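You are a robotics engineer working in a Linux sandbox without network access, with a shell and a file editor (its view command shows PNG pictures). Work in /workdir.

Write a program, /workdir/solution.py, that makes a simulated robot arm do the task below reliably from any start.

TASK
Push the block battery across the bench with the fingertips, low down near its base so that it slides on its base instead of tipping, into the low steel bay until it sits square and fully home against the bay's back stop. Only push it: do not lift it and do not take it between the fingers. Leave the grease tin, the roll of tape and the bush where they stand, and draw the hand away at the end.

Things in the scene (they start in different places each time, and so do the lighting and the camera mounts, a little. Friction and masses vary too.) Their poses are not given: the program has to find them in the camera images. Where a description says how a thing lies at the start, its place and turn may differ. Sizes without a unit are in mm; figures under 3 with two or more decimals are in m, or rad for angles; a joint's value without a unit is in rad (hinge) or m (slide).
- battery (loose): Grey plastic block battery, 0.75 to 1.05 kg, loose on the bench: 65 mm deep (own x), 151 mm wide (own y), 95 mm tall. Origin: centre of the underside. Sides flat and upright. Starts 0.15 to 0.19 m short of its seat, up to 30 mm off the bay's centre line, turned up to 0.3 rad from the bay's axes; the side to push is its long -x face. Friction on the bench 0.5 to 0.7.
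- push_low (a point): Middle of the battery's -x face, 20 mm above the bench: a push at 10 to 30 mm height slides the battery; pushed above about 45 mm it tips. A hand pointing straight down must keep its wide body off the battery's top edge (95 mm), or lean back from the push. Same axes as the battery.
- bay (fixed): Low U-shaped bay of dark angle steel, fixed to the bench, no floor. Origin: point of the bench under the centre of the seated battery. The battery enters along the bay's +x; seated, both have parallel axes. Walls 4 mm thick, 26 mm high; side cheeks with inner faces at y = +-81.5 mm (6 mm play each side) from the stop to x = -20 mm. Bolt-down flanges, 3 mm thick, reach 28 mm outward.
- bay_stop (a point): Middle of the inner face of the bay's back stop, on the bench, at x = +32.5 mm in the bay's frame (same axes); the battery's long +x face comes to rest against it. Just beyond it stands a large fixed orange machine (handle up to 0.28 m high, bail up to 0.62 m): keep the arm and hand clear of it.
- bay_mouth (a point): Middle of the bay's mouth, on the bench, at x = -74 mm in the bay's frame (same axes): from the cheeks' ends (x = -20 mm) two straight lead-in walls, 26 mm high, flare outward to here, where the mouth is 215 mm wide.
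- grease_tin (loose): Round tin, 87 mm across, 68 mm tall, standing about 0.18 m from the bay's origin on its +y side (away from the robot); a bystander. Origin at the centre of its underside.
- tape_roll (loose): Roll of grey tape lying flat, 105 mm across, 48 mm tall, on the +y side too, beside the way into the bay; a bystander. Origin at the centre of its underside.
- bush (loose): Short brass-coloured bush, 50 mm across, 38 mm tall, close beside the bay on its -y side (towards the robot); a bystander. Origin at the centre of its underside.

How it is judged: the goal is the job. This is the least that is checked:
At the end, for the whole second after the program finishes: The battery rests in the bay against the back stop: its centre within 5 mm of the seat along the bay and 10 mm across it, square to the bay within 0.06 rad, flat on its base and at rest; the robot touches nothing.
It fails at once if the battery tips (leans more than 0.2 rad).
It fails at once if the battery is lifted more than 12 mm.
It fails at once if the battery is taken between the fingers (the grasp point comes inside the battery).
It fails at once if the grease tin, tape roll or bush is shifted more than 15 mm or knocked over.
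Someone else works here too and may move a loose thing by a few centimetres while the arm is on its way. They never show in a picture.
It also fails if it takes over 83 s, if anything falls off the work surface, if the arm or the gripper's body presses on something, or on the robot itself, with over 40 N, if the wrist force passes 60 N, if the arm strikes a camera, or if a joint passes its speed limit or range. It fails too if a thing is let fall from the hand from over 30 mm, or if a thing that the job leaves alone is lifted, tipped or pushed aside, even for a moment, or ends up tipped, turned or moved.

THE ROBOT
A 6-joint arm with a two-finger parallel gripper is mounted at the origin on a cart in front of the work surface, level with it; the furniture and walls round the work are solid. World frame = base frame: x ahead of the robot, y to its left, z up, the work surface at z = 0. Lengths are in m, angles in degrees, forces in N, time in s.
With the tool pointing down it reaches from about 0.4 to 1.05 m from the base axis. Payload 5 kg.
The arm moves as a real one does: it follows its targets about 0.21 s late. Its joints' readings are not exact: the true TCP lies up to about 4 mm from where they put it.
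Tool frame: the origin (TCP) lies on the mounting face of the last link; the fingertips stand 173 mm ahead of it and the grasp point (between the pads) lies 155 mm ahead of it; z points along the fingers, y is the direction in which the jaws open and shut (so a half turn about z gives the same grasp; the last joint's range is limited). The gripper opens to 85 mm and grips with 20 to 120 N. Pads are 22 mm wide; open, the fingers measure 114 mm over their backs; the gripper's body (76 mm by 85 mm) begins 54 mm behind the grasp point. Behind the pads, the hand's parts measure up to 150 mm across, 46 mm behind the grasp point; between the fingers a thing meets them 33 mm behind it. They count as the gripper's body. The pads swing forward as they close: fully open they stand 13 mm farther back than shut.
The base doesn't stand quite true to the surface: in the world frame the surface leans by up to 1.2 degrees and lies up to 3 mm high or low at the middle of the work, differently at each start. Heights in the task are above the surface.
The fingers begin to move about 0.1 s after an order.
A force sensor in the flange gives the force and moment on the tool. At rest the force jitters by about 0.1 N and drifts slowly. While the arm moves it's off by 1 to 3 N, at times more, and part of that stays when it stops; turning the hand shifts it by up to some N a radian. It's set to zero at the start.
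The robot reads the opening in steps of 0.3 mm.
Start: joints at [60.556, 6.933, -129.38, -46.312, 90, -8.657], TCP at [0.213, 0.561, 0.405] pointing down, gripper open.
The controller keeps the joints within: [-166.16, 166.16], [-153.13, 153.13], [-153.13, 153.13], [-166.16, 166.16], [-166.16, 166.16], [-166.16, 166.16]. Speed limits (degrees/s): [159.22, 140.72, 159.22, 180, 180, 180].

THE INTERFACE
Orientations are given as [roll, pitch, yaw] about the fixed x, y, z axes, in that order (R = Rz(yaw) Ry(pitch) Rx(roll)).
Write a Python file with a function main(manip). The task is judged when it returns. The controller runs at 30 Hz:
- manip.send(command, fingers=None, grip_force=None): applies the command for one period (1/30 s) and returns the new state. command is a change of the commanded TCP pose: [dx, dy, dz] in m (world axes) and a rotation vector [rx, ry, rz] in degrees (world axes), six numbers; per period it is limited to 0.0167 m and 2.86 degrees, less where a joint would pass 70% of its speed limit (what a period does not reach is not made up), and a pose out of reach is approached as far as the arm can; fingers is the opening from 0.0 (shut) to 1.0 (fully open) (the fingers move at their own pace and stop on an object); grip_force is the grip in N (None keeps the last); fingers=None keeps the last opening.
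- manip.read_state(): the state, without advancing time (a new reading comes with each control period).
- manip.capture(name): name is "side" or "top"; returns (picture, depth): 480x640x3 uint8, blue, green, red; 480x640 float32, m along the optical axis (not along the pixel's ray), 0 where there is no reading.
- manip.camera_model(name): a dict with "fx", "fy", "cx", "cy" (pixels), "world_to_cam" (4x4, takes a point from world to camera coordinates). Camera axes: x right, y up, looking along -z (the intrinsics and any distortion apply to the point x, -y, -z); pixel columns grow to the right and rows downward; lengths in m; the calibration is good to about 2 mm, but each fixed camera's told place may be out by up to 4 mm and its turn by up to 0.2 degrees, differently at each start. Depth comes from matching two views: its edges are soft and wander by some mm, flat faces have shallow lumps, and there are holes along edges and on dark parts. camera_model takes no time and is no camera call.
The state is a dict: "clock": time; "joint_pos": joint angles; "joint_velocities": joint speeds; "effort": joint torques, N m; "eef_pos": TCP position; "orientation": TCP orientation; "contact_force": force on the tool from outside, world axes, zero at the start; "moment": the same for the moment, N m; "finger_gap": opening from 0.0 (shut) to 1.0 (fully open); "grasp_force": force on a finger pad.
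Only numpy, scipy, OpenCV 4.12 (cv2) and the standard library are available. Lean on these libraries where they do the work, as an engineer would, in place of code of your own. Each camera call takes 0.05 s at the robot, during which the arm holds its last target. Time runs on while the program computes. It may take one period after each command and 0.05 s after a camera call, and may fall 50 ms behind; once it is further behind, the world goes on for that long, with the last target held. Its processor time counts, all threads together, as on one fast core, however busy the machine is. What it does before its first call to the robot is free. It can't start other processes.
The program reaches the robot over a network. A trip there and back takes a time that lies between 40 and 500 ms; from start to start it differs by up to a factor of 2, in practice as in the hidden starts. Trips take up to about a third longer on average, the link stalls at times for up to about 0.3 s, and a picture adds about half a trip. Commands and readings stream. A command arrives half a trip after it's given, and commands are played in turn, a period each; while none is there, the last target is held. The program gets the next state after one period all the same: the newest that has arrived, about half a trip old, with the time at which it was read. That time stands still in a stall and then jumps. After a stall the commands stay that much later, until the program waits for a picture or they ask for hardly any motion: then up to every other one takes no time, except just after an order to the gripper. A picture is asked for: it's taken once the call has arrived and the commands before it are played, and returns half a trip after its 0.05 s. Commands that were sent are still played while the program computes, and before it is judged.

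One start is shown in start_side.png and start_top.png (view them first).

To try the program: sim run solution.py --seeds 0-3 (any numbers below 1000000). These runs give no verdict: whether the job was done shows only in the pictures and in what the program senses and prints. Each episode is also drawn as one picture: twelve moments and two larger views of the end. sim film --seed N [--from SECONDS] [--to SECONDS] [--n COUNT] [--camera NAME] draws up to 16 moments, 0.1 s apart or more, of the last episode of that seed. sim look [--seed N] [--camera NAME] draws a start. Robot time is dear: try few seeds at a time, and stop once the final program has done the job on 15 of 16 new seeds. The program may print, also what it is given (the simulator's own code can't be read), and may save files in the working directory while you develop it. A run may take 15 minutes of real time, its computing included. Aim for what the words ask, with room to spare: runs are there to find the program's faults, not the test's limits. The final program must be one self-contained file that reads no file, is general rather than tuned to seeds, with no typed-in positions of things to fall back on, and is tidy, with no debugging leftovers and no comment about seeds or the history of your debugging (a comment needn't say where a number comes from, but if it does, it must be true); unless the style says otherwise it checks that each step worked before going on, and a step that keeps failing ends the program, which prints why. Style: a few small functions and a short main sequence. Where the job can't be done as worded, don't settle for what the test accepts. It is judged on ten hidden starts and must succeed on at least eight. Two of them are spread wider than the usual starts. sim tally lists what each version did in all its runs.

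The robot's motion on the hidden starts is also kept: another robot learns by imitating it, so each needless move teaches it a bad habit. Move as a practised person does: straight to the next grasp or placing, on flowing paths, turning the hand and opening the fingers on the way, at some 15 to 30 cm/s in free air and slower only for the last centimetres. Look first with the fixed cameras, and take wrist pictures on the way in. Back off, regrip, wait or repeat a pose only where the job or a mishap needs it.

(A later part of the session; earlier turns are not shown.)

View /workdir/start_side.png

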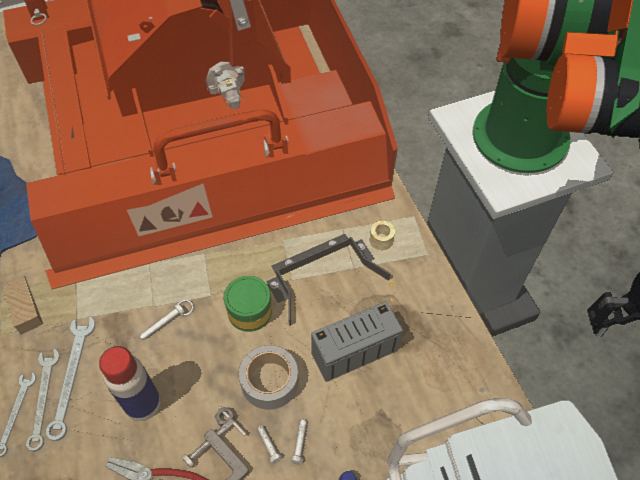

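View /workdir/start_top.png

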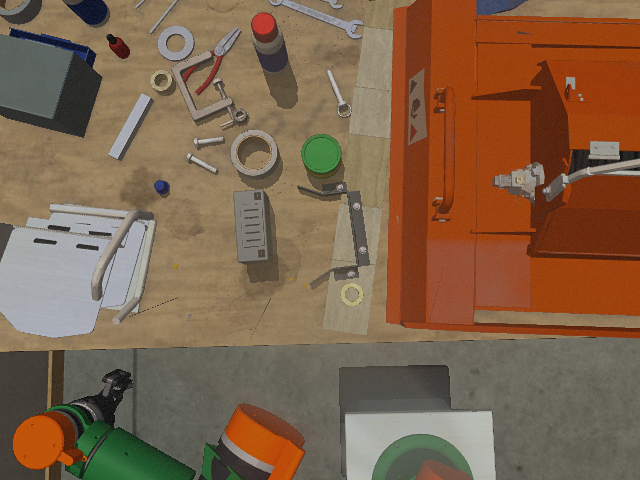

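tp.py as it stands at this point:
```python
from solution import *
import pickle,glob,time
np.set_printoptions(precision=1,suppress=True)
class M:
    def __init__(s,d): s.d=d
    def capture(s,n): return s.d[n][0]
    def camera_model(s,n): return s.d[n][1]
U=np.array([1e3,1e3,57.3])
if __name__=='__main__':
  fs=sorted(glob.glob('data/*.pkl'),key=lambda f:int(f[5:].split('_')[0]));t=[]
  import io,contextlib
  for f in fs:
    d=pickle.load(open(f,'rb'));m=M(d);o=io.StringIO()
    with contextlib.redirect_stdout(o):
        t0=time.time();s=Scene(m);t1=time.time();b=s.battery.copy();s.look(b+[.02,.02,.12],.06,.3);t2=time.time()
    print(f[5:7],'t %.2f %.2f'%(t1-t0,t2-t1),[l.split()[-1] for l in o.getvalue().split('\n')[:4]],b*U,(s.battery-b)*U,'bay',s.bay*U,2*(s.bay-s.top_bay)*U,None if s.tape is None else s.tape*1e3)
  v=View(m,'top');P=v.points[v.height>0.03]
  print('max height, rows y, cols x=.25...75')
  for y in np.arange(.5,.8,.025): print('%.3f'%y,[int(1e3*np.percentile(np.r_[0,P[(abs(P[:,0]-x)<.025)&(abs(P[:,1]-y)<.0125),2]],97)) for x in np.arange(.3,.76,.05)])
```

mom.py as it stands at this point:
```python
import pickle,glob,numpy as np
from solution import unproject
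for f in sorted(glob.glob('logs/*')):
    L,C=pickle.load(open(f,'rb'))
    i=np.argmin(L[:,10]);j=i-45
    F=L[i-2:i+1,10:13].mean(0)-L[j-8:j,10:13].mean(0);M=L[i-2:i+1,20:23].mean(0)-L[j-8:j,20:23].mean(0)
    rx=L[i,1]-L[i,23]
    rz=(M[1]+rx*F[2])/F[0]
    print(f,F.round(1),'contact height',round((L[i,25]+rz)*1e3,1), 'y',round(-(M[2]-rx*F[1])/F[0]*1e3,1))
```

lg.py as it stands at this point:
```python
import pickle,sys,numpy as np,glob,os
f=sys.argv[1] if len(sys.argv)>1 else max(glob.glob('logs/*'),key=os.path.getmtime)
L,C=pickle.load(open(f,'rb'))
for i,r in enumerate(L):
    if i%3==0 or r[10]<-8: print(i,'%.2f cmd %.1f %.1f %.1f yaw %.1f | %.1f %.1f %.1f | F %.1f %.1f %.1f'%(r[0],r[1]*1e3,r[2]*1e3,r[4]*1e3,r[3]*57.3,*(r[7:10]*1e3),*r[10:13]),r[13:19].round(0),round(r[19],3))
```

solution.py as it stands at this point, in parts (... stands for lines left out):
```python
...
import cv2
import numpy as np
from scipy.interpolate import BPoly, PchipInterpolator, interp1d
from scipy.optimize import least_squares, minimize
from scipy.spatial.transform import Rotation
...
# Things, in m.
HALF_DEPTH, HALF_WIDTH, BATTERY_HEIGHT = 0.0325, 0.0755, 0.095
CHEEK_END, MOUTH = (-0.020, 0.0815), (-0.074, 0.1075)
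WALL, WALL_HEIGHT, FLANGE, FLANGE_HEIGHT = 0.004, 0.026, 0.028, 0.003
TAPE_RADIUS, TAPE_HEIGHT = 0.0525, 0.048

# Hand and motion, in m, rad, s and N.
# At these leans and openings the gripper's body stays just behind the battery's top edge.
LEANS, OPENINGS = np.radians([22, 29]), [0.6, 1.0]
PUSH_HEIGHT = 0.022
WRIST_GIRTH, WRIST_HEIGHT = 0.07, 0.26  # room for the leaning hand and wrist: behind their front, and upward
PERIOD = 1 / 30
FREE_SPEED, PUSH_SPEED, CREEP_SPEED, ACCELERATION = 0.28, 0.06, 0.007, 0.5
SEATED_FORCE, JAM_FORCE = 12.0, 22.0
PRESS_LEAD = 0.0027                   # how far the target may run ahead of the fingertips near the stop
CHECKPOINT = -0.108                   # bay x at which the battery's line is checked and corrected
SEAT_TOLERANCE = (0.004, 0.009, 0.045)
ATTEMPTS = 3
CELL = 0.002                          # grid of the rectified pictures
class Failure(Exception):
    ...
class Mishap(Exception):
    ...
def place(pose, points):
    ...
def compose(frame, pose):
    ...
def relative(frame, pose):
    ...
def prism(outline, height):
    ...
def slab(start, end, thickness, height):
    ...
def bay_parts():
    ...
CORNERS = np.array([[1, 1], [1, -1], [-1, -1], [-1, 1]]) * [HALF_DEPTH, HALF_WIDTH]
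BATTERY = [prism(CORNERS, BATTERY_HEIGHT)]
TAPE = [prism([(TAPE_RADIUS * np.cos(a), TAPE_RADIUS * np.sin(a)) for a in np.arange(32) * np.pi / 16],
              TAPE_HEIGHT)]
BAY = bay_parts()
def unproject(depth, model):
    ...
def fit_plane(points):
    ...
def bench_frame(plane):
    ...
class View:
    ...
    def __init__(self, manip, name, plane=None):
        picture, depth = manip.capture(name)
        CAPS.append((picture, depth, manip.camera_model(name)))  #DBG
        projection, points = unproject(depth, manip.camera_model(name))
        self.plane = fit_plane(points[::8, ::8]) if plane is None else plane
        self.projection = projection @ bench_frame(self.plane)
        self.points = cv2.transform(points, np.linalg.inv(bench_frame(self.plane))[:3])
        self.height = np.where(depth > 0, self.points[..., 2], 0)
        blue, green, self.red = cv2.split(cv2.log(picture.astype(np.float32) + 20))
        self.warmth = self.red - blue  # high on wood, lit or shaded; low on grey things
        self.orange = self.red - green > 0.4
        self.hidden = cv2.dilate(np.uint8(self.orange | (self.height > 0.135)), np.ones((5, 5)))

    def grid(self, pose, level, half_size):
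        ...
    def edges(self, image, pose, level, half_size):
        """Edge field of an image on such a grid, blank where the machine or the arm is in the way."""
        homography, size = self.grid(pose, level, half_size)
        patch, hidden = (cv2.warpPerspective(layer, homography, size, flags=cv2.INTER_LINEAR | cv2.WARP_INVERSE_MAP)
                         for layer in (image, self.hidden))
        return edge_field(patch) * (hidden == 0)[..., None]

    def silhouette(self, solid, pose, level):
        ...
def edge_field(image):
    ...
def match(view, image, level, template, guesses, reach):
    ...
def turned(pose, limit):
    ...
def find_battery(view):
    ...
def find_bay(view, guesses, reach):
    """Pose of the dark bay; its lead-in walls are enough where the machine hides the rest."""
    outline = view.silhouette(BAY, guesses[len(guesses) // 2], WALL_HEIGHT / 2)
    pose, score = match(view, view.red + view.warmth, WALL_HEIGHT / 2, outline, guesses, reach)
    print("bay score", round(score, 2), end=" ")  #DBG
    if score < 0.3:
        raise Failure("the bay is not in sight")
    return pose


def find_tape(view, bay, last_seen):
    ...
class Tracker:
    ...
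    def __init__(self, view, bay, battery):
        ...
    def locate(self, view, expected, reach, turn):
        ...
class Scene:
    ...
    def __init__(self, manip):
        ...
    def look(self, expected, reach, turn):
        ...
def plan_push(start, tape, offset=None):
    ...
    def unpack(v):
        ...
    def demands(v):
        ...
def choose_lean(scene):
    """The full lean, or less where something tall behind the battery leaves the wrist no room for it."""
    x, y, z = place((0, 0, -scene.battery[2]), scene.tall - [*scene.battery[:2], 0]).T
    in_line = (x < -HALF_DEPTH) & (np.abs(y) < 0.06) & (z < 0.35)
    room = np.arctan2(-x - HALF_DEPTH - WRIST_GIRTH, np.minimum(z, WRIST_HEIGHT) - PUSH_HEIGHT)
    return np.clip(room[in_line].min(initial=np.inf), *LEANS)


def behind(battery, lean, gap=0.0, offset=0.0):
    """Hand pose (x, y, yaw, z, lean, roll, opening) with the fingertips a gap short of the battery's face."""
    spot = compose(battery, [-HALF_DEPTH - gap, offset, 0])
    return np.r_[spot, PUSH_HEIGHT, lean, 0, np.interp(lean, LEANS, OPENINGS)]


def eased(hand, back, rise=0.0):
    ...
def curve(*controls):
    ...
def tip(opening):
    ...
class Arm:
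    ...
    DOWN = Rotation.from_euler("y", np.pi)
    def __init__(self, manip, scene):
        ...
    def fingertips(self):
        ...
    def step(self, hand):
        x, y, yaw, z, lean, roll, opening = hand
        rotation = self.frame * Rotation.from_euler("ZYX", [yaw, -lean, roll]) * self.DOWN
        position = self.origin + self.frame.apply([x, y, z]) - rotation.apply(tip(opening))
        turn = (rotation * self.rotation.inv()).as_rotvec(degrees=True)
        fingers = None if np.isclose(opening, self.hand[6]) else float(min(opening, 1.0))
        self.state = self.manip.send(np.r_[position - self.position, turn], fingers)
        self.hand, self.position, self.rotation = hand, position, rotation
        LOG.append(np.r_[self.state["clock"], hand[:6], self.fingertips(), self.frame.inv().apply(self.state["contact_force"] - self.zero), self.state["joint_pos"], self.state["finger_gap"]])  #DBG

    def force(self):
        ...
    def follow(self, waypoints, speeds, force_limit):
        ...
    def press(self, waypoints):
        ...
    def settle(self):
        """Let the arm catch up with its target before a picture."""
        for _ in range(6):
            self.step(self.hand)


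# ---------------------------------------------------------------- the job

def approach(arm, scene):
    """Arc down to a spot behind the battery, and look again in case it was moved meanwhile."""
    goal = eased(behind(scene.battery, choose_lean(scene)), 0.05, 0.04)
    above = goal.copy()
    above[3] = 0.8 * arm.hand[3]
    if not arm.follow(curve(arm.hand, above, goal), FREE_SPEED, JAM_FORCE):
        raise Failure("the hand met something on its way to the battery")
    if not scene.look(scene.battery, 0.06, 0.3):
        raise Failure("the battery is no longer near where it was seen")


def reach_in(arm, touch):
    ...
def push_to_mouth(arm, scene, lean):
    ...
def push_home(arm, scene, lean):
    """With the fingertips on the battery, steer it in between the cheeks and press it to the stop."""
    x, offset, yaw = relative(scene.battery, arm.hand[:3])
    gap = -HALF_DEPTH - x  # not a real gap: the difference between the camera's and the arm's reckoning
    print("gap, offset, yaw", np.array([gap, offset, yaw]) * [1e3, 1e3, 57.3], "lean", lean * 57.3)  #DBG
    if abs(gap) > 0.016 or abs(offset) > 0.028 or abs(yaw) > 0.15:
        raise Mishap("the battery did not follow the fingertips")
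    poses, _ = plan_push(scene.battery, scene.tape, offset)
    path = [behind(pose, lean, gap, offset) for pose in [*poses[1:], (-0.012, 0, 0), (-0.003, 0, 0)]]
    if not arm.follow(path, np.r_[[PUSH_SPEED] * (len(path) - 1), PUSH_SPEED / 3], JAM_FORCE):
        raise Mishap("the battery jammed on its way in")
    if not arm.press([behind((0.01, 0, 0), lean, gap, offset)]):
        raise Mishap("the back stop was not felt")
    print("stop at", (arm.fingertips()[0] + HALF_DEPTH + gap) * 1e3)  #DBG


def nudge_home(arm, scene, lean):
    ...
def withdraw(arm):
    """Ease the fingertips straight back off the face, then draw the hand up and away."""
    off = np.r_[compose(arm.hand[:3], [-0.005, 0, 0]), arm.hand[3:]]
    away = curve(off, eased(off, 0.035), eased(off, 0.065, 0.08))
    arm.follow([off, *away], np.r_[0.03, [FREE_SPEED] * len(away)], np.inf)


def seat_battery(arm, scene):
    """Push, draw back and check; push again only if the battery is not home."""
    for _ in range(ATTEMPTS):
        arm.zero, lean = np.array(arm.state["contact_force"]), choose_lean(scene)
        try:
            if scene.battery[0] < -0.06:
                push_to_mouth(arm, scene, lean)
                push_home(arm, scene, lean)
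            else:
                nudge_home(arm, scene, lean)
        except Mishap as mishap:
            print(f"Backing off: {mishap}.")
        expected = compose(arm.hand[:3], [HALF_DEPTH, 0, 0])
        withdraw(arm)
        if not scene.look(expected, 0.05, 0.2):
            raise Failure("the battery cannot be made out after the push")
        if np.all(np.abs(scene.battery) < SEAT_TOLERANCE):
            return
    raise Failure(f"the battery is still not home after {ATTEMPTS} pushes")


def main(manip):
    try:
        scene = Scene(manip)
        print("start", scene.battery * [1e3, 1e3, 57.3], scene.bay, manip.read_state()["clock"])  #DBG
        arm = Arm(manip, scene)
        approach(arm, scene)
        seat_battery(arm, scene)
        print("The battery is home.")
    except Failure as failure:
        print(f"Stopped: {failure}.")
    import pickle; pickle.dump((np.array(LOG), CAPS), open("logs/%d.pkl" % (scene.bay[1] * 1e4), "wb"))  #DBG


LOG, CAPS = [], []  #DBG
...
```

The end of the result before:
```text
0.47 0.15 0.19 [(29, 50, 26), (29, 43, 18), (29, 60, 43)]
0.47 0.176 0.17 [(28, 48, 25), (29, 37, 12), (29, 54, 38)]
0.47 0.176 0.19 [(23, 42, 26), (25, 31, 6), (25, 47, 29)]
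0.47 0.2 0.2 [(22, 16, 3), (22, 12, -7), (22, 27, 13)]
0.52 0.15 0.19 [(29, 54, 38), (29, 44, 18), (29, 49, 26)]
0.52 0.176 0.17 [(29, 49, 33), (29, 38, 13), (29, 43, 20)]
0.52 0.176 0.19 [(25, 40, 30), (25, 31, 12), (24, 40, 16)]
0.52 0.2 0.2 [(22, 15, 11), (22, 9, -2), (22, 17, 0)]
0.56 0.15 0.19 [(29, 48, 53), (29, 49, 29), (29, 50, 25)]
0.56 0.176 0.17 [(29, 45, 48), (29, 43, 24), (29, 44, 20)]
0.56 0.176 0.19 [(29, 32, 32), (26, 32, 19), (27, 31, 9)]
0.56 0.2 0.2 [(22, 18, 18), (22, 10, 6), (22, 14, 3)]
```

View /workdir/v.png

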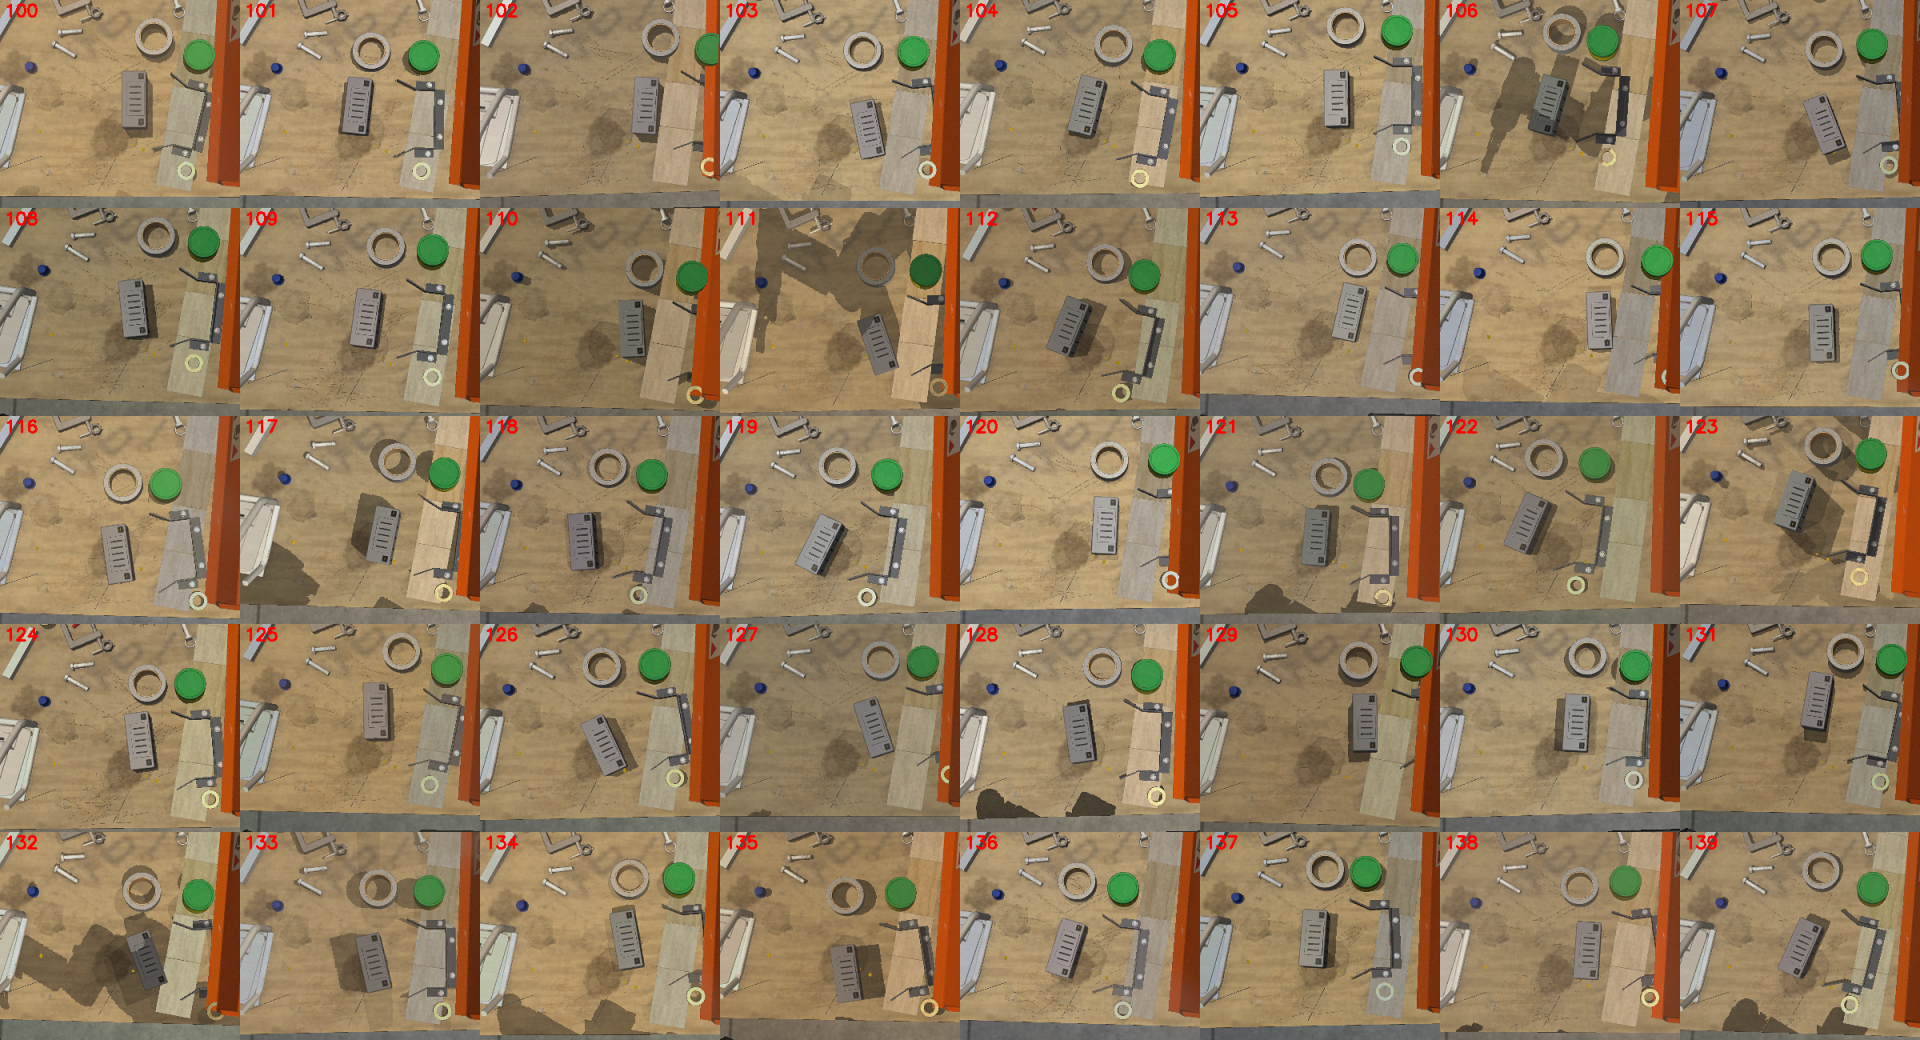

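```bash
cd /workdir; rm logs/*; for s in 102 106 111 114 122-123 132; do sim run solution.py --seeds $s | grep -v "^. run\|printed"; done
```

```text
seed 102: ran (12.96 s, 0.43 s of it while the program computed)
  peaks (forces smoothed over 0.04 s; joint_speed as a share of its limit): {'wrist_N': 26.04, 'joint_speed': 0.23}
    bay score 0.64 bay score 0.73 start [-160.743   -2.483    2.51 ] [ 0.522  0.053 -1.7  ] 0.9583
       0.98 [-160.691   -2.503    2.491]
    look, expected [-160.743   -2.483    2.51 ] [-0.14   0.192]
       0.76 [-116.411   -2.513    1.588]
    look, expected [-113.557   -1.033    1.44 ] [-0.14   0.192]
    gap, offset, yaw [-2.896  2.201 -0.148] lean 29.002136180389776
    stop at 0.6744255829763852
       0.75 [ 1.051 -0.016  0.258]
    look, expected [6.197 2.201 0.   ] [-0.14   0.192]
    The battery is home.
seed 102 drawn, picture: /workdir/pics/film_27_102.png
seed 106: ran (12.72 s, 0.57 s of it while the program computed)
  peaks (forces smoothed over 0.04 s; joint_speed as a share of its limit): {'wrist_N': 21.51, 'joint_speed': 0.22}
    bay score 1.75 bay score 1.66 start [-151.379  -21.785  -10.688] [ 0.567  0.172 -1.624] 1.0333
       0.75 [-151.433  -21.779  -10.738]
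    look, expected [-151.379  -21.785  -10.688] [-0.135  0.187]
       0.72 [-121.033  -22.204   -4.184]
    look, expected [-122.325  -19.141   -3.951] [-0.135  0.187]
    gap, offset, yaw [ 1.485 -3.861  0.233] lean 29.002136180389776
    stop at -0.0668679089967858
       0.71 [ 0.107 -1.228 -0.236]
    look, expected [ 1.073 -3.861  0.   ] [-0.135  0.187]
    The battery is home.
seed 106 drawn, picture: /workdir/pics/film_28_106.png
seed 111: ran (12.41 s, 0.8 s of it while the program computed)
  peaks (forces smoothed over 0.04 s; joint_speed as a share of its limit): {'wrist_N': 26.49, 'joint_speed': 0.29}
    bay score 0.83 bay score 0.95 start [-157.304  -23.706   16.157] [ 0.506  0.074 -1.549] 1.05
       0.79 [-157.29   -23.815   16.179]
    look, expected [-157.304  -23.706   16.157] [-0.157  0.19 ]
       0.71 [-114.941  -13.674   10.864]
    look, expected [-111.431  -11.434   10.486] [-0.156  0.19 ]
    gap, offset, yaw [-3.894  5.533 -0.378] lean 29.002136180389776
    stop at -0.5418377269687004
       0.68 [ 1.71  -0.114  0.031]
    look, expected [5.996 5.533 0.   ] [-0.157  0.19 ]
    The battery is home.
seed 111 drawn, picture: /workdir/pics/film_29_111.png
seed 114: ran (12.18 s, 0.36 s of it while the program computed)
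  peaks (forces smoothed over 0.04 s; joint_speed as a share of its limit): {'wrist_N': 27.82, 'joint_speed': 0.28}
    bay score 0.61 bay score 0.72 start [-164.512    8.73     0.458] [ 0.518  0.049 -1.524] 0.775
       0.99 [-164.403    8.677    0.453]
    look, expected [-164.512    8.73     0.458] [-0.145  0.188]
       0.79 [-116.996    4.192   -1.162]
    look, expected [-115.877    5.504   -1.157] [-0.145  0.188]
    gap, offset, yaw [-1.092  2.394  0.004] lean 29.002136180389776
    stop at 0.7326990010254087
       0.86 [ 0.976  0.165 -0.099]
    look, expected [4.34  2.394 0.   ] [-0.144  0.188]
    The battery is home.
seed 114 drawn, picture: /workdir/pics/film_30_114.png
seed 122: ran (13.27 s, 0.33 s of it while the program computed)
  peaks (forces smoothed over 0.04 s; joint_speed as a share of its limit): {'wrist_N': 25.03, 'joint_speed': 0.22}
    bay score 1.62 bay score 1.69 start [-157.199    1.03   -14.605] [ 0.507  0.231 -1.733] 1.0167
       0.76 [-157.113    1.067  -14.327]
    look, expected [-157.199    1.03   -14.605] [-0.145  0.187]
       0.76 [-109.517   -3.94    -6.496]
    look, expected [-111.321   -2.437   -6.273] [-0.145  0.187]
    gap, offset, yaw [ 1.941 -4.234  0.222] lean 22.001620550640517
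    stop at -0.29557351647063745
       0.81 [-0.492 -0.598  0.235]
    look, expected [ 0.413 -4.234  0.   ] [-0.145  0.187]
    The battery is home.
seed 123: ran (13.47 s, 0.69 s of it while the program computed)
  peaks (forces smoothed over 0.04 s; joint_speed as a share of its limit): {'wrist_N': 26.35, 'joint_speed': 0.21}
    bay score 1.75 bay score 1.77 start [-182.818   18.222   -7.885] [ 0.535  0.154 -1.742] 1.1917
       0.72 [-182.564   18.262   -8.012]
    look, expected [-182.818   18.222   -7.885] [-0.14   0.188]
       0.76 [-112.736    5.753   -5.242]
    look, expected [-108.782    6.777   -5.073] [-0.139  0.188]
    gap, offset, yaw [-3.847  0.076  0.17 ] lean 29.002136180389776
    stop at -0.15304794863767526
       0.81 [ 0.09  -0.235  0.039]
    look, expected [6.327 0.076 0.   ] [-0.14   0.188]
    The battery is home.
seed 122 drawn, picture: /workdir/pics/film_32_122.png
seed 123 drawn, picture: /workdir/pics/film_32_123.png
seed 132: ran (11.85 s, 0.38 s of it while the program computed)
  peaks (forces smoothed over 0.04 s; joint_speed as a share of its limit): {'wrist_N': 26.92, 'joint_speed': 0.32}
    bay score 0.8 bay score 0.96 start [-155.544    5.781   15.022] [ 0.485  0.073 -1.452] 0.7417
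       0.87 [-155.661    5.662   15.025]
    look, expected [-155.544    5.781   15.022] [-0.154  0.199]
       0.75 [-113.537    6.791    5.867]
    look, expected [-110.413    6.964    5.632] [-0.154  0.199]
    gap, offset, yaw [-3.151  6.311 -0.235] lean 29.002136180389776
    stop at 0.030547805760304525
       0.78 [1.038 0.375 0.089]
    look, expected [5.684 6.311 0.   ] [-0.154  0.199]
    The battery is home.
seed 132 drawn, picture: /workdir/pics/film_33_132.png
```

View /workdir/pics/film_32_122.png

```bash
cd /workdir; python3 - <<'E'
s=open('solution.py').read()
open('f1.py','w').write(s.replace("        approach(arm, scene)\n","        scene.battery = scene.battery + [0.028, -0.025, -0.15]\n        approach(arm, scene)\n"))
open('f2.py','w').write(s.replace("        seat_battery(arm, scene)\n","        scene.battery = scene.battery + [-0.012, 0.032, 0.1]\n        seat_battery(arm, scene)\n"))
open('f3.py','w').write(s.replace("(-0.012, 0, 0), (-0.003, 0, 0)]]","(-0.025, 0, 0), (-0.02, 0, 0)]]").replace("behind((0.01, 0, 0)","behind((-0.014, 0, 0)"))
E
sim run f1.py --seeds 126; sim run f2.py --seeds 104; sim run f3.py --seeds 105
cat > hid.py <<'E'
from tp import *
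import solution,io,contextlib
for f in ('0_','11_','10_'):
  d=pickle.load(open(glob.glob('data/'+f+'*')[0],'rb'))
  for extra in (0,.015,.025,.035,.045):
    e=dict(d)
    for n in('top','side'):
        (im,dep),m=d[n];im=im.copy();_,P=unproject(dep,m);im[(P[...,1]<0.06+extra)&(P[...,0]>.33)&(P[...,2]<.06)&(extra>0)]=(10,70,200);e[n]=((im,dep),m)
    try: s=Scene(M(e));print(f,extra,s.battery*U,s.bay*U)
    except Failure as x: print(f,extra,x)
E
python3 hid.py
```

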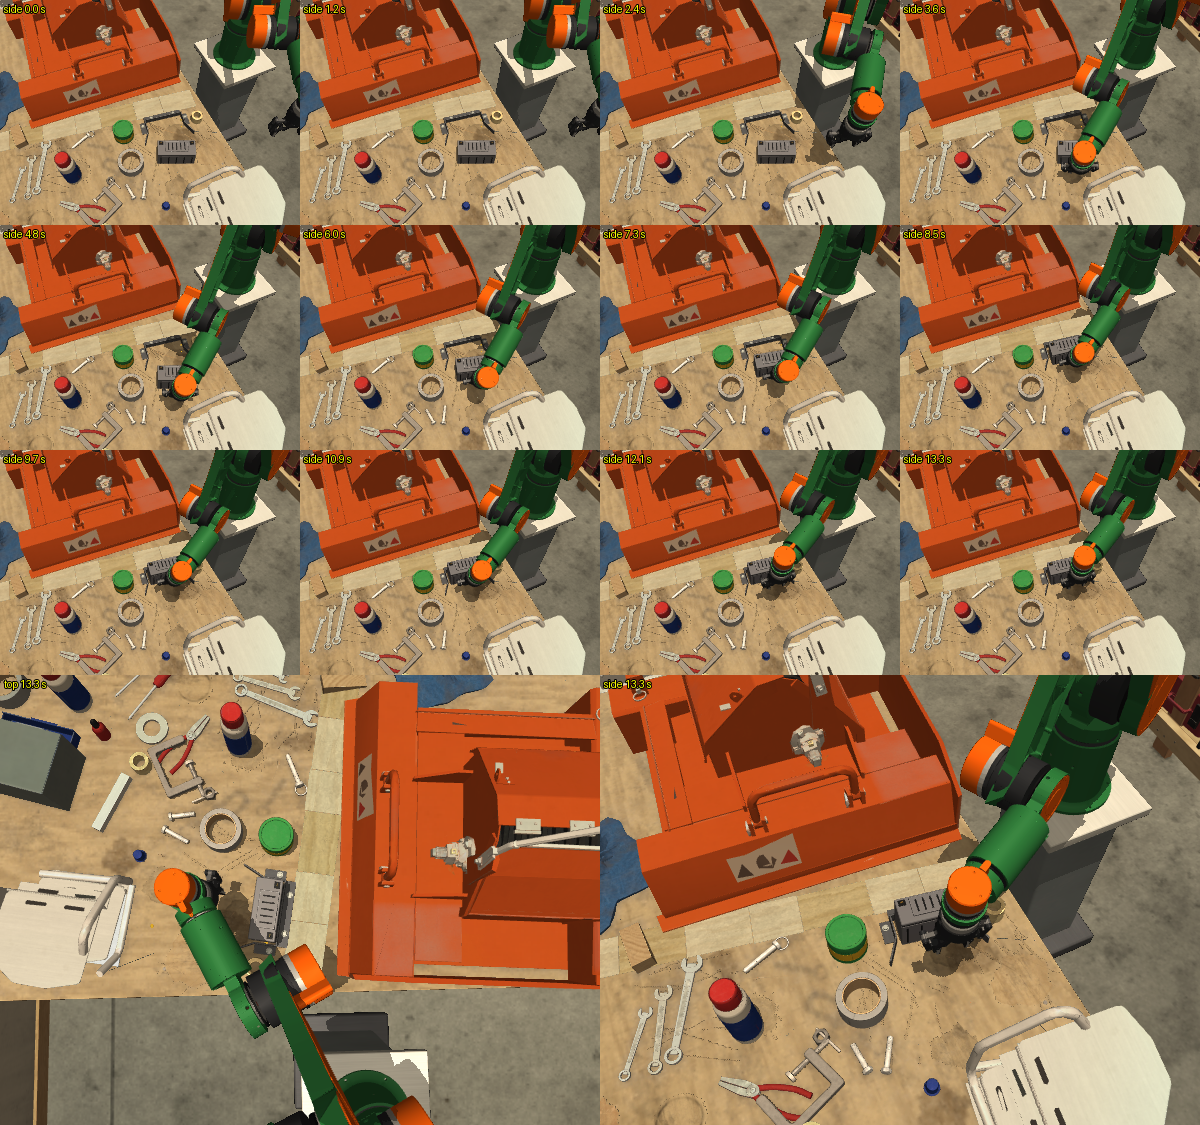

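```text
seed 126: ran (13.55 s, 0.43 s of it while the program computed)
  peaks (forces smoothed over 0.04 s; joint_speed as a share of its limit): {'wrist_N': 26.0, 'joint_speed': 0.28}
  printed:
    bay score 1.4 bay score 1.52 start [-184.725  -24.619   15.277] [ 0.552  0.11  -1.409] 1.0
       0.98 [-184.661  -24.602   15.246]
    look, expected [-156.725  -49.619    6.682] [-0.158  0.191]
       0.84 [-110.949   -8.841    8.219]
    look, expected [-109.83    -8.159    7.919] [-0.158  0.192]
    gap, offset, yaw [-1.221  3.8   -0.299] lean 29.002136180389776
    stop at 0.11438707558576733
       0.83 [0.044 0.359 0.002]
    look, expected [3.975 3.8   0.   ] [-0.158  0.192]
    The battery is home.
seed 126 drawn, picture: /workdir/pics/film_34_126.png
1 run
seed 104: ran (17.82 s, 0.39 s of it while the program computed)
  peaks (forces smoothed over 0.04 s; joint_speed as a share of its limit): {'wrist_N': 25.27, 'joint_speed': 0.21}
  printed:
    bay score 1.63 bay score 1.78 start [-174.2     15.392   -3.382] [ 0.483  0.141 -1.765] 1.0083
       0.93 [-174.158   15.444   -3.296]
    look, expected [-174.2     15.392   -3.382] [-0.141  0.197]
       0.6 [-115.643   -3.902   -7.418]
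    look, expected [-110.579   22.887   -7.47 ] [-0.14   0.197]
    gap, offset, yaw [-1.568 31.99  -0.052] lean 29.002136180389776
    Backing off: the battery did not follow the fingertips.
       0.51 [-115.265   -4.082   -7.685]
    look, expected [-109.963   27.589   -7.47 ] [-0.141  0.197]
       0.77 [-96.733  -6.74   -4.941]
    look, expected [-95.199  -4.285  -4.427] [-0.141  0.197]
    gap, offset, yaw [-1.362 -2.647  0.514] lean 29.002136180389776
    stop at 0.681854724384149
       0.77 [ 0.385 -0.596 -0.338]
    look, expected [ 4.711 -2.647  0.   ] [-0.141  0.197]
    The battery is home.
seed 104 drawn, picture: /workdir/pics/film_35_104.png
1 run
seed 105: ran (25.1 s, 0.82 s of it while the program computed)
  peaks (forces smoothed over 0.04 s; joint_speed as a share of its limit): {'wrist_N': 21.2, 'joint_speed': 0.22}
  printed:
    bay score 1.37 bay score 1.73 start [-173.076  -17.92     1.121] [ 0.57   0.114 -1.607] 1.1667
       0.98 [-173.124  -17.9      1.151]
    look, expected [-173.076  -17.92     1.121] [-0.155  0.189]
       0.81 [-124.242  -13.274    2.618]
    look, expected [-121.328  -10.795    3.216] [-0.154  0.189]
    gap, offset, yaw [-3.039  0.75   0.598] lean 29.002136180389776
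    Backing off: the back stop was not felt.
       0.73 [-12.722  -0.163  -0.633]
    look, expected [-10.961   0.75    0.   ] [-0.154  0.189]
       0.74 [ 1.79  -1.462 -0.626]
    look, expected [ 6.132 -1.787  0.   ] [-0.154  0.189]
    The battery is home.
seed 105 drawn, picture: /workdir/pics/film_36_105.png
1 run
bay score 0.67 bay score 0.78 0_ 0 [-156.8   24.8    7.7] [ 504.6   58.5 -104. ]
bay score 0.46 bay score 0.48 0_ 0.015 [-156.5   25.1    7.5] [ 505.    58.9 -103.7]
bay score 0.37 bay score 0.39 0_ 0.025 [-156.2   25.4    7.3] [ 505.1   58.8 -103.7]
bay score 0.24 0_ 0.035 the bay is not in sight
bay score 0.23 0_ 0.045 the bay is not in sight
bay score 0.57 bay score 0.67 11_ 0 [-170.1   28.2   11.6] [486.4  46.6 -88.9]
bay score 0.35 bay score 0.38 11_ 0.015 [-170.    28.7   11.5] [486.1  46.9 -88.9]
bay score 0.29 11_ 0.025 the bay is not in sight
bay score 0.28 11_ 0.035 the bay is not in sight
bay score 0.26 11_ 0.045 the bay is not in sight
bay score 0.75 bay score 0.77 10_ 0 [-172.4  -26.2   16.8] [515.8  60.  -91.6]
bay score 0.54 bay score 0.45 10_ 0.015 [-172.1  -26.    16.8] [515.   60.4 -92. ]
bay score 0.42 bay score 0.38 10_ 0.025 [-171.6  -26.9   17.4] [514.5  60.6 -92.2]
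bay score 0.32 bay score 0.27 10_ 0.035 the bay is not in sight
bay score 0.24 10_ 0.045 the bay is not in sight
```

```bash
cd /workdir; python3 - <<'E'
s=open('solution.py').read()
def R(a,b):
    global s
    assert s.count(a)>=1,a
    s=s.replace(a,b)
R("self.hidden = cv2.dilate(np.uint8(self.orange | (self.height > 0.135)), np.ones((5, 5)))","self.skyline = cv2.dilate(np.where(self.orange, 1, self.height), np.ones((5, 5)))")
R("blank where the machine or the arm is in the way","blank where the machine or a taller thing is in the way")
R("""        patch, hidden = (cv2.warpPerspective(layer, homography, size, flags=cv2.INTER_LINEAR | cv2.WARP_INVERSE_MAP)
                         for layer in (image, self.hidden))
        return edge_field(patch) * (hidden == 0)[..., None]""","""        flags = cv2.INTER_LINEAR | cv2.WARP_INVERSE_MAP
        patch, skyline = (cv2.warpPerspective(layer, homography, size, flags=flags)
                          for layer in (image, self.skyline))
        return edge_field(patch) * (skyline < level + 0.03)[..., None]""")
R("score < 0.3:","score < 0.22:")
R('''# At these leans and openings the gripper's body stays just behind the battery's top edge.
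LEANS, OPENINGS = np.radians([22, 29]), [0.6, 1.0]
PUSH_HEIGHT = 0.022
''','''# Postures that keep the gripper's body off the battery's top edge; closing fingers reach farther.
LEANS, OPENINGS, PUSH_HEIGHTS = np.radians([16, 22, 29]), [0.55, 0.6, 1.0], [0.026, 0.023, 0.022]
''')
R("- PUSH_HEIGHT)","- PUSH_HEIGHTS[-1])")
R("*LEANS)","LEANS[0], LEANS[-1])")
R("spot, PUSH_HEIGHT,","spot, np.interp(lean, LEANS, PUSH_HEIGHTS),")
R('self.state["finger_gap"]])  #DBG','self.state["finger_gap"], self.frame.inv().apply(self.state["moment"]), self.frame.inv().apply(self.position - self.origin)])  #DBG')
open('solution.py','w').write(s)
open('f1.py','w').write(s.replace("LEANS[0], LEANS[-1])","LEANS[0], LEANS[0])"))
E
python3 hid.py; rm logs/*; sim run f1.py --seeds 9;  sim run f1.py --seeds 111; sim run solution.py --seeds 122; python3 mom.py; python3 lg.py logs/175*.pkl | cut -c1-85 | sed -n 25,62p
```

```text
bay score 0.66 bay score 0.77 0_ 0 [-156.8   24.8    7.7] [ 504.8   58.6 -103.8]
bay score 0.45 bay score 0.47 0_ 0.015 [-156.4   25.3    7.4] [ 505.    58.7 -103.7]
bay score 0.36 bay score 0.37 0_ 0.025 [-156.4   25.1    7.5] [ 505.    58.8 -103.7]
bay score 0.24 bay score 0.3 0_ 0.035 [-154.6   26.1    7.4] [ 504.7   59.8 -103.7]
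bay score 0.17 0_ 0.045 the bay is not in sight
bay score 0.55 bay score 0.66 11_ 0 [-169.8   27.8   11.9] [486.2  46.8 -89.1]
bay score 0.34 bay score 0.36 11_ 0.015 [-169.6   28.6   11.6] [486.   46.8 -89. ]
bay score 0.27 bay score 0.24 11_ 0.025 [-113.9  -66.8  -25.6] [629.5 167.1 -54.3]
bay score 0.26 bay score 0.22 11_ 0.035 [-113.4  -67.   -25.5] [630.  166.5 -53.5]
bay score 0.27 bay score 0.22 11_ 0.045 the bay is not in sight
bay score 0.74 bay score 0.75 10_ 0 [-172.6  -26.2   16.8] [516.   59.9 -91.5]
bay score 0.52 bay score 0.43 10_ 0.015 [-172.5  -26.    16.7] [515.2  60.1 -91.9]
bay score 0.42 bay score 0.35 10_ 0.025 [-172.2  -26.    16.8] [515.   60.5 -92. ]
bay score 0.31 bay score 0.25 10_ 0.035 [-171.5  -26.5   17.3] [514.4  60.1 -92.2]
bay score 0.23 bay score 0.16 10_ 0.045 the bay is not in sight
seed 9: ran (12.57 s, 0.28 s of it while the program computed)
  peaks (forces smoothed over 0.04 s; joint_speed as a share of its limit): {'wrist_N': 24.3, 'joint_speed': 0.3}
  printed:
    bay score 1.62 bay score 1.7 start [-162.269   25.158   14.244] [ 0.523  0.176 -1.488] 0.925
       0.99 [-162.252   25.195   14.253]
    look, expected [-162.269   25.158   14.244] [-0.16   0.198]
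       0.79 [-120.079   19.924    2.845]
    look, expected [-114.532   19.981    2.213] [-0.16   0.199]
    gap, offset, yaw [-5.629  7.696 -0.633] lean 16.001178582284012
    stop at -1.5432812808016254
       0.77 [-0.778  0.357 -0.053]
    look, expected [6.711 7.696 0.   ] [-0.16   0.198]
    The battery is home.
seed 9 drawn, picture: /workdir/pics/film_37_9.png
1 run
seed 111: ran (12.18 s, 0.5 s of it while the program computed)
  peaks (forces smoothed over 0.04 s; joint_speed as a share of its limit): {'wrist_N': 22.57, 'joint_speed': 0.3}
  printed:
    bay score 0.82 bay score 0.89 start [-157.515  -23.538   16.008] [ 0.506  0.074 -1.549] 0.8583
       0.78 [-157.478  -23.574   16.159]
    look, expected [-157.515  -23.538   16.008] [-0.156  0.19 ]
       0.71 [-114.063  -13.824   10.531]
    look, expected [-111.549  -11.284   10.438] [-0.156  0.191]
    gap, offset, yaw [-2.943  5.885 -0.094] lean 16.001178582284012
    stop at 0.21191827527243523
       0.66 [ 1.194 -0.433 -0.158]
    look, expected [5.793 5.885 0.   ] [-0.156  0.191]
    The battery is home.
seed 111 drawn, picture: /workdir/pics/film_38_111.png
1 run
seed 122: ran (13.25 s, 0.38 s of it while the program computed)
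  peaks (forces smoothed over 0.04 s; joint_speed as a share of its limit): {'wrist_N': 24.82, 'joint_speed': 0.22}
  printed:
    bay score 1.62 bay score 1.69 start [-157.199    1.03   -14.605] [ 0.507  0.231 -1.733] 1.0167
       0.76 [-157.065    1.104  -14.494]
    look, expected [-157.199    1.03   -14.605] [-0.145  0.187]
       0.78 [-109.718   -4.167   -6.396]
    look, expected [-111.291   -2.452   -6.352] [-0.145  0.187]
    gap, offset, yaw [ 1.75  -3.947  0.044] lean 20.222975906179105
    stop at -0.5638184194727767
       0.79 [-0.406 -0.312  0.215]
    look, expected [ 0.327 -3.947  0.   ] [-0.145  0.187]
    The battery is home.
seed 122 drawn, picture: /workdir/pics/film_39_122.png
1 run
logs/1756.pkl [-22.5   2.2   3.5] contact height 26.8 y -12.5
logs/2308.pkl [-23.1  -0.5  -2.2] contact height 23.1 y -4.1
logs/743.pkl [-19.5  -1.6  -2.7] contact height 8.4 y 2.6
72 3.92 cmd -228.0 14.3 36.4 yaw 14.3 | -242.4 5.2 66.9 | F -0.4 -0.8 -0.2 [  33.   3
75 4.02 cmd -221.1 17.3 29.9 yaw 14.3 | -242.1 5.3 65.9 | F -1.6 -0.5 0.0 [  33.   37
78 4.12 cmd -214.4 19.6 26.7 yaw 14.3 | -240.9 6.9 63.0 | F -0.5 -0.9 0.1 [  33.   38
81 4.22 cmd -208.6 21.2 26.0 yaw 14.3 | -238.0 9.3 55.9 | F -0.8 -0.4 0.6 [  33.   39
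84 4.33 cmd -203.4 22.7 26.0 yaw 14.3 | -232.9 11.6 44.5 | F -1.4 -1.1 0.5 [  33.   4
87 4.40 cmd -198.0 24.0 26.0 yaw 14.3 | -228.5 12.7 36.2 | F -1.2 -1.5 -0.6 [  33.   
90 4.53 cmd -192.7 25.0 26.0 yaw 14.0 | -220.1 15.8 27.6 | F -0.8 -0.9 -0.2 [  33.   
93 4.61 cmd -187.4 25.7 26.0 yaw 12.5 | -215.8 18.1 26.6 | F -0.7 -0.8 -0.3 [  33.   
96 4.70 cmd -182.0 26.3 26.0 yaw 10.5 | -210.7 20.6 26.8 | F -0.5 -0.8 -0.3 [  33.   
99 4.82 cmd -176.6 26.7 26.0 yaw 9.0 | -203.9 23.1 27.1 | F -0.8 -0.6 -0.5 [  33.   4
102 4.92 cmd -171.1 27.0 26.0 yaw 7.5 | -199.7 24.6 27.5 | F -1.5 -1.1 0.3 [  33.   4
105 5.03 cmd -165.6 27.2 26.0 yaw 6.2 | -195.1 25.8 27.2 | F -0.7 -0.6 -0.1 [  33.   
108 5.11 cmd -160.1 27.2 26.0 yaw 4.9 | -190.0 25.8 26.0 | F -2.1 -0.4 1.1 [  33.   4
111 5.19 cmd -154.5 26.9 26.0 yaw 3.7 | -184.8 26.1 25.7 | F -3.5 -1.0 1.1 [  32.   4
114 5.32 cmd -149.1 26.5 26.0 yaw 2.6 | -177.4 26.9 26.3 | F -1.8 -0.1 -2.4 [  32.   
117 5.42 cmd -147.3 26.3 26.0 yaw 2.2 | -171.3 27.4 26.5 | F -2.3 0.2 -1.9 [  31.   4
120 5.50 cmd -147.3 26.3 26.0 yaw 2.2 | -167.4 27.5 26.4 | F -2.9 -1.3 -0.2 [  31.   
123 5.62 cmd -147.3 26.3 26.0 yaw 2.2 | -161.0 27.5 26.3 | F -3.0 -0.3 1.5 [  30.   4
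126 6.17 cmd -144.8 26.0 26.0 yaw 2.0 | -147.8 26.4 26.2 | F -3.3 -0.1 1.6 [  29.   4
129 6.28 cmd -139.1 25.1 26.0 yaw 1.4 | -147.8 26.4 26.2 | F -3.4 -0.0 1.5 [  29.   4
132 6.38 cmd -133.3 24.2 26.0 yaw 0.7 | -147.6 26.4 26.1 | F -3.1 0.0 1.9 [  29.   41
135 6.47 cmd -127.6 23.1 26.0 yaw -0.1 | -147.4 26.3 26.0 | F -3.3 0.3 2.1 [  29.   4
138 6.58 cmd -121.8 21.9 26.0 yaw -0.7 | -146.2 25.9 25.6 | F -4.5 0.0 2.6 [  29.   4
141 6.68 cmd -116.0 20.4 26.0 yaw -1.2 | -142.7 25.4 25.4 | F -3.9 0.1 2.7 [  29.   4
144 6.78 cmd -110.3 18.9 26.0 yaw -1.5 | -138.5 24.7 25.5 | F -3.3 -0.2 2.1 [  28.   
147 6.89 cmd -104.5 17.2 26.0 yaw -1.7 | -132.2 23.6 25.6 | F -2.5 0.2 -1.1 [  28.   
150 6.98 cmd -98.8 15.4 26.0 yaw -1.7 | -127.1 22.8 25.7 | F -2.6 -0.7 -1.8 [  28.   
153 7.08 cmd -93.1 13.6 26.0 yaw -1.6 | -121.9 21.8 25.8 | F -1.8 0.2 -2.6 [  27.   4
156 7.18 cmd -87.4 11.7 26.0 yaw -1.4 | -116.0 20.4 25.9 | F -1.3 0.6 -1.6 [  27.   4
159 7.28 cmd -81.6 10.2 26.0 yaw -1.1 | -111.4 19.1 25.9 | F -2.2 0.2 -2.4 [  26.   4
162 7.39 cmd -75.7 9.1 26.0 yaw -0.8 | -105.2 17.3 26.0 | F -2.1 -0.4 -1.5 [  26.   4
165 7.47 cmd -69.8 8.3 26.0 yaw -0.5 | -100.6 15.8 25.9 | F -1.9 -1.0 -1.8 [  25.   3
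168 7.59 cmd -63.8 7.7 26.0 yaw -0.0 | -93.7 13.6 25.9 | F -1.9 -0.5 -2.0 [  25.   39
171 7.67 cmd -57.9 7.7 26.0 yaw 0.0 | -88.9 12.2 25.9 | F -2.0 -0.4 -1.9 [  25.   39.
174 7.78 cmd -51.9 7.7 26.0 yaw 0.0 | -82.7 10.5 25.9 | F -2.1 -0.9 -2.4 [  24.   39.
177 7.86 cmd -45.9 7.7 26.0 yaw 0.0 | -78.3 9.6 25.9 | F -2.1 -0.2 -3.1 [  24.   39. 
180 7.97 cmd -39.9 7.7 26.0 yaw 0.0 | -71.9 8.7 26.0 | F -1.7 -0.4 -2.4 [  23.   39. 
183 8.07 cmd -34.7 7.7 26.0 yaw 0.0 | -66.0 8.2 26.2 | F -2.0 -0.1 -1.7 [  23.   39.
```

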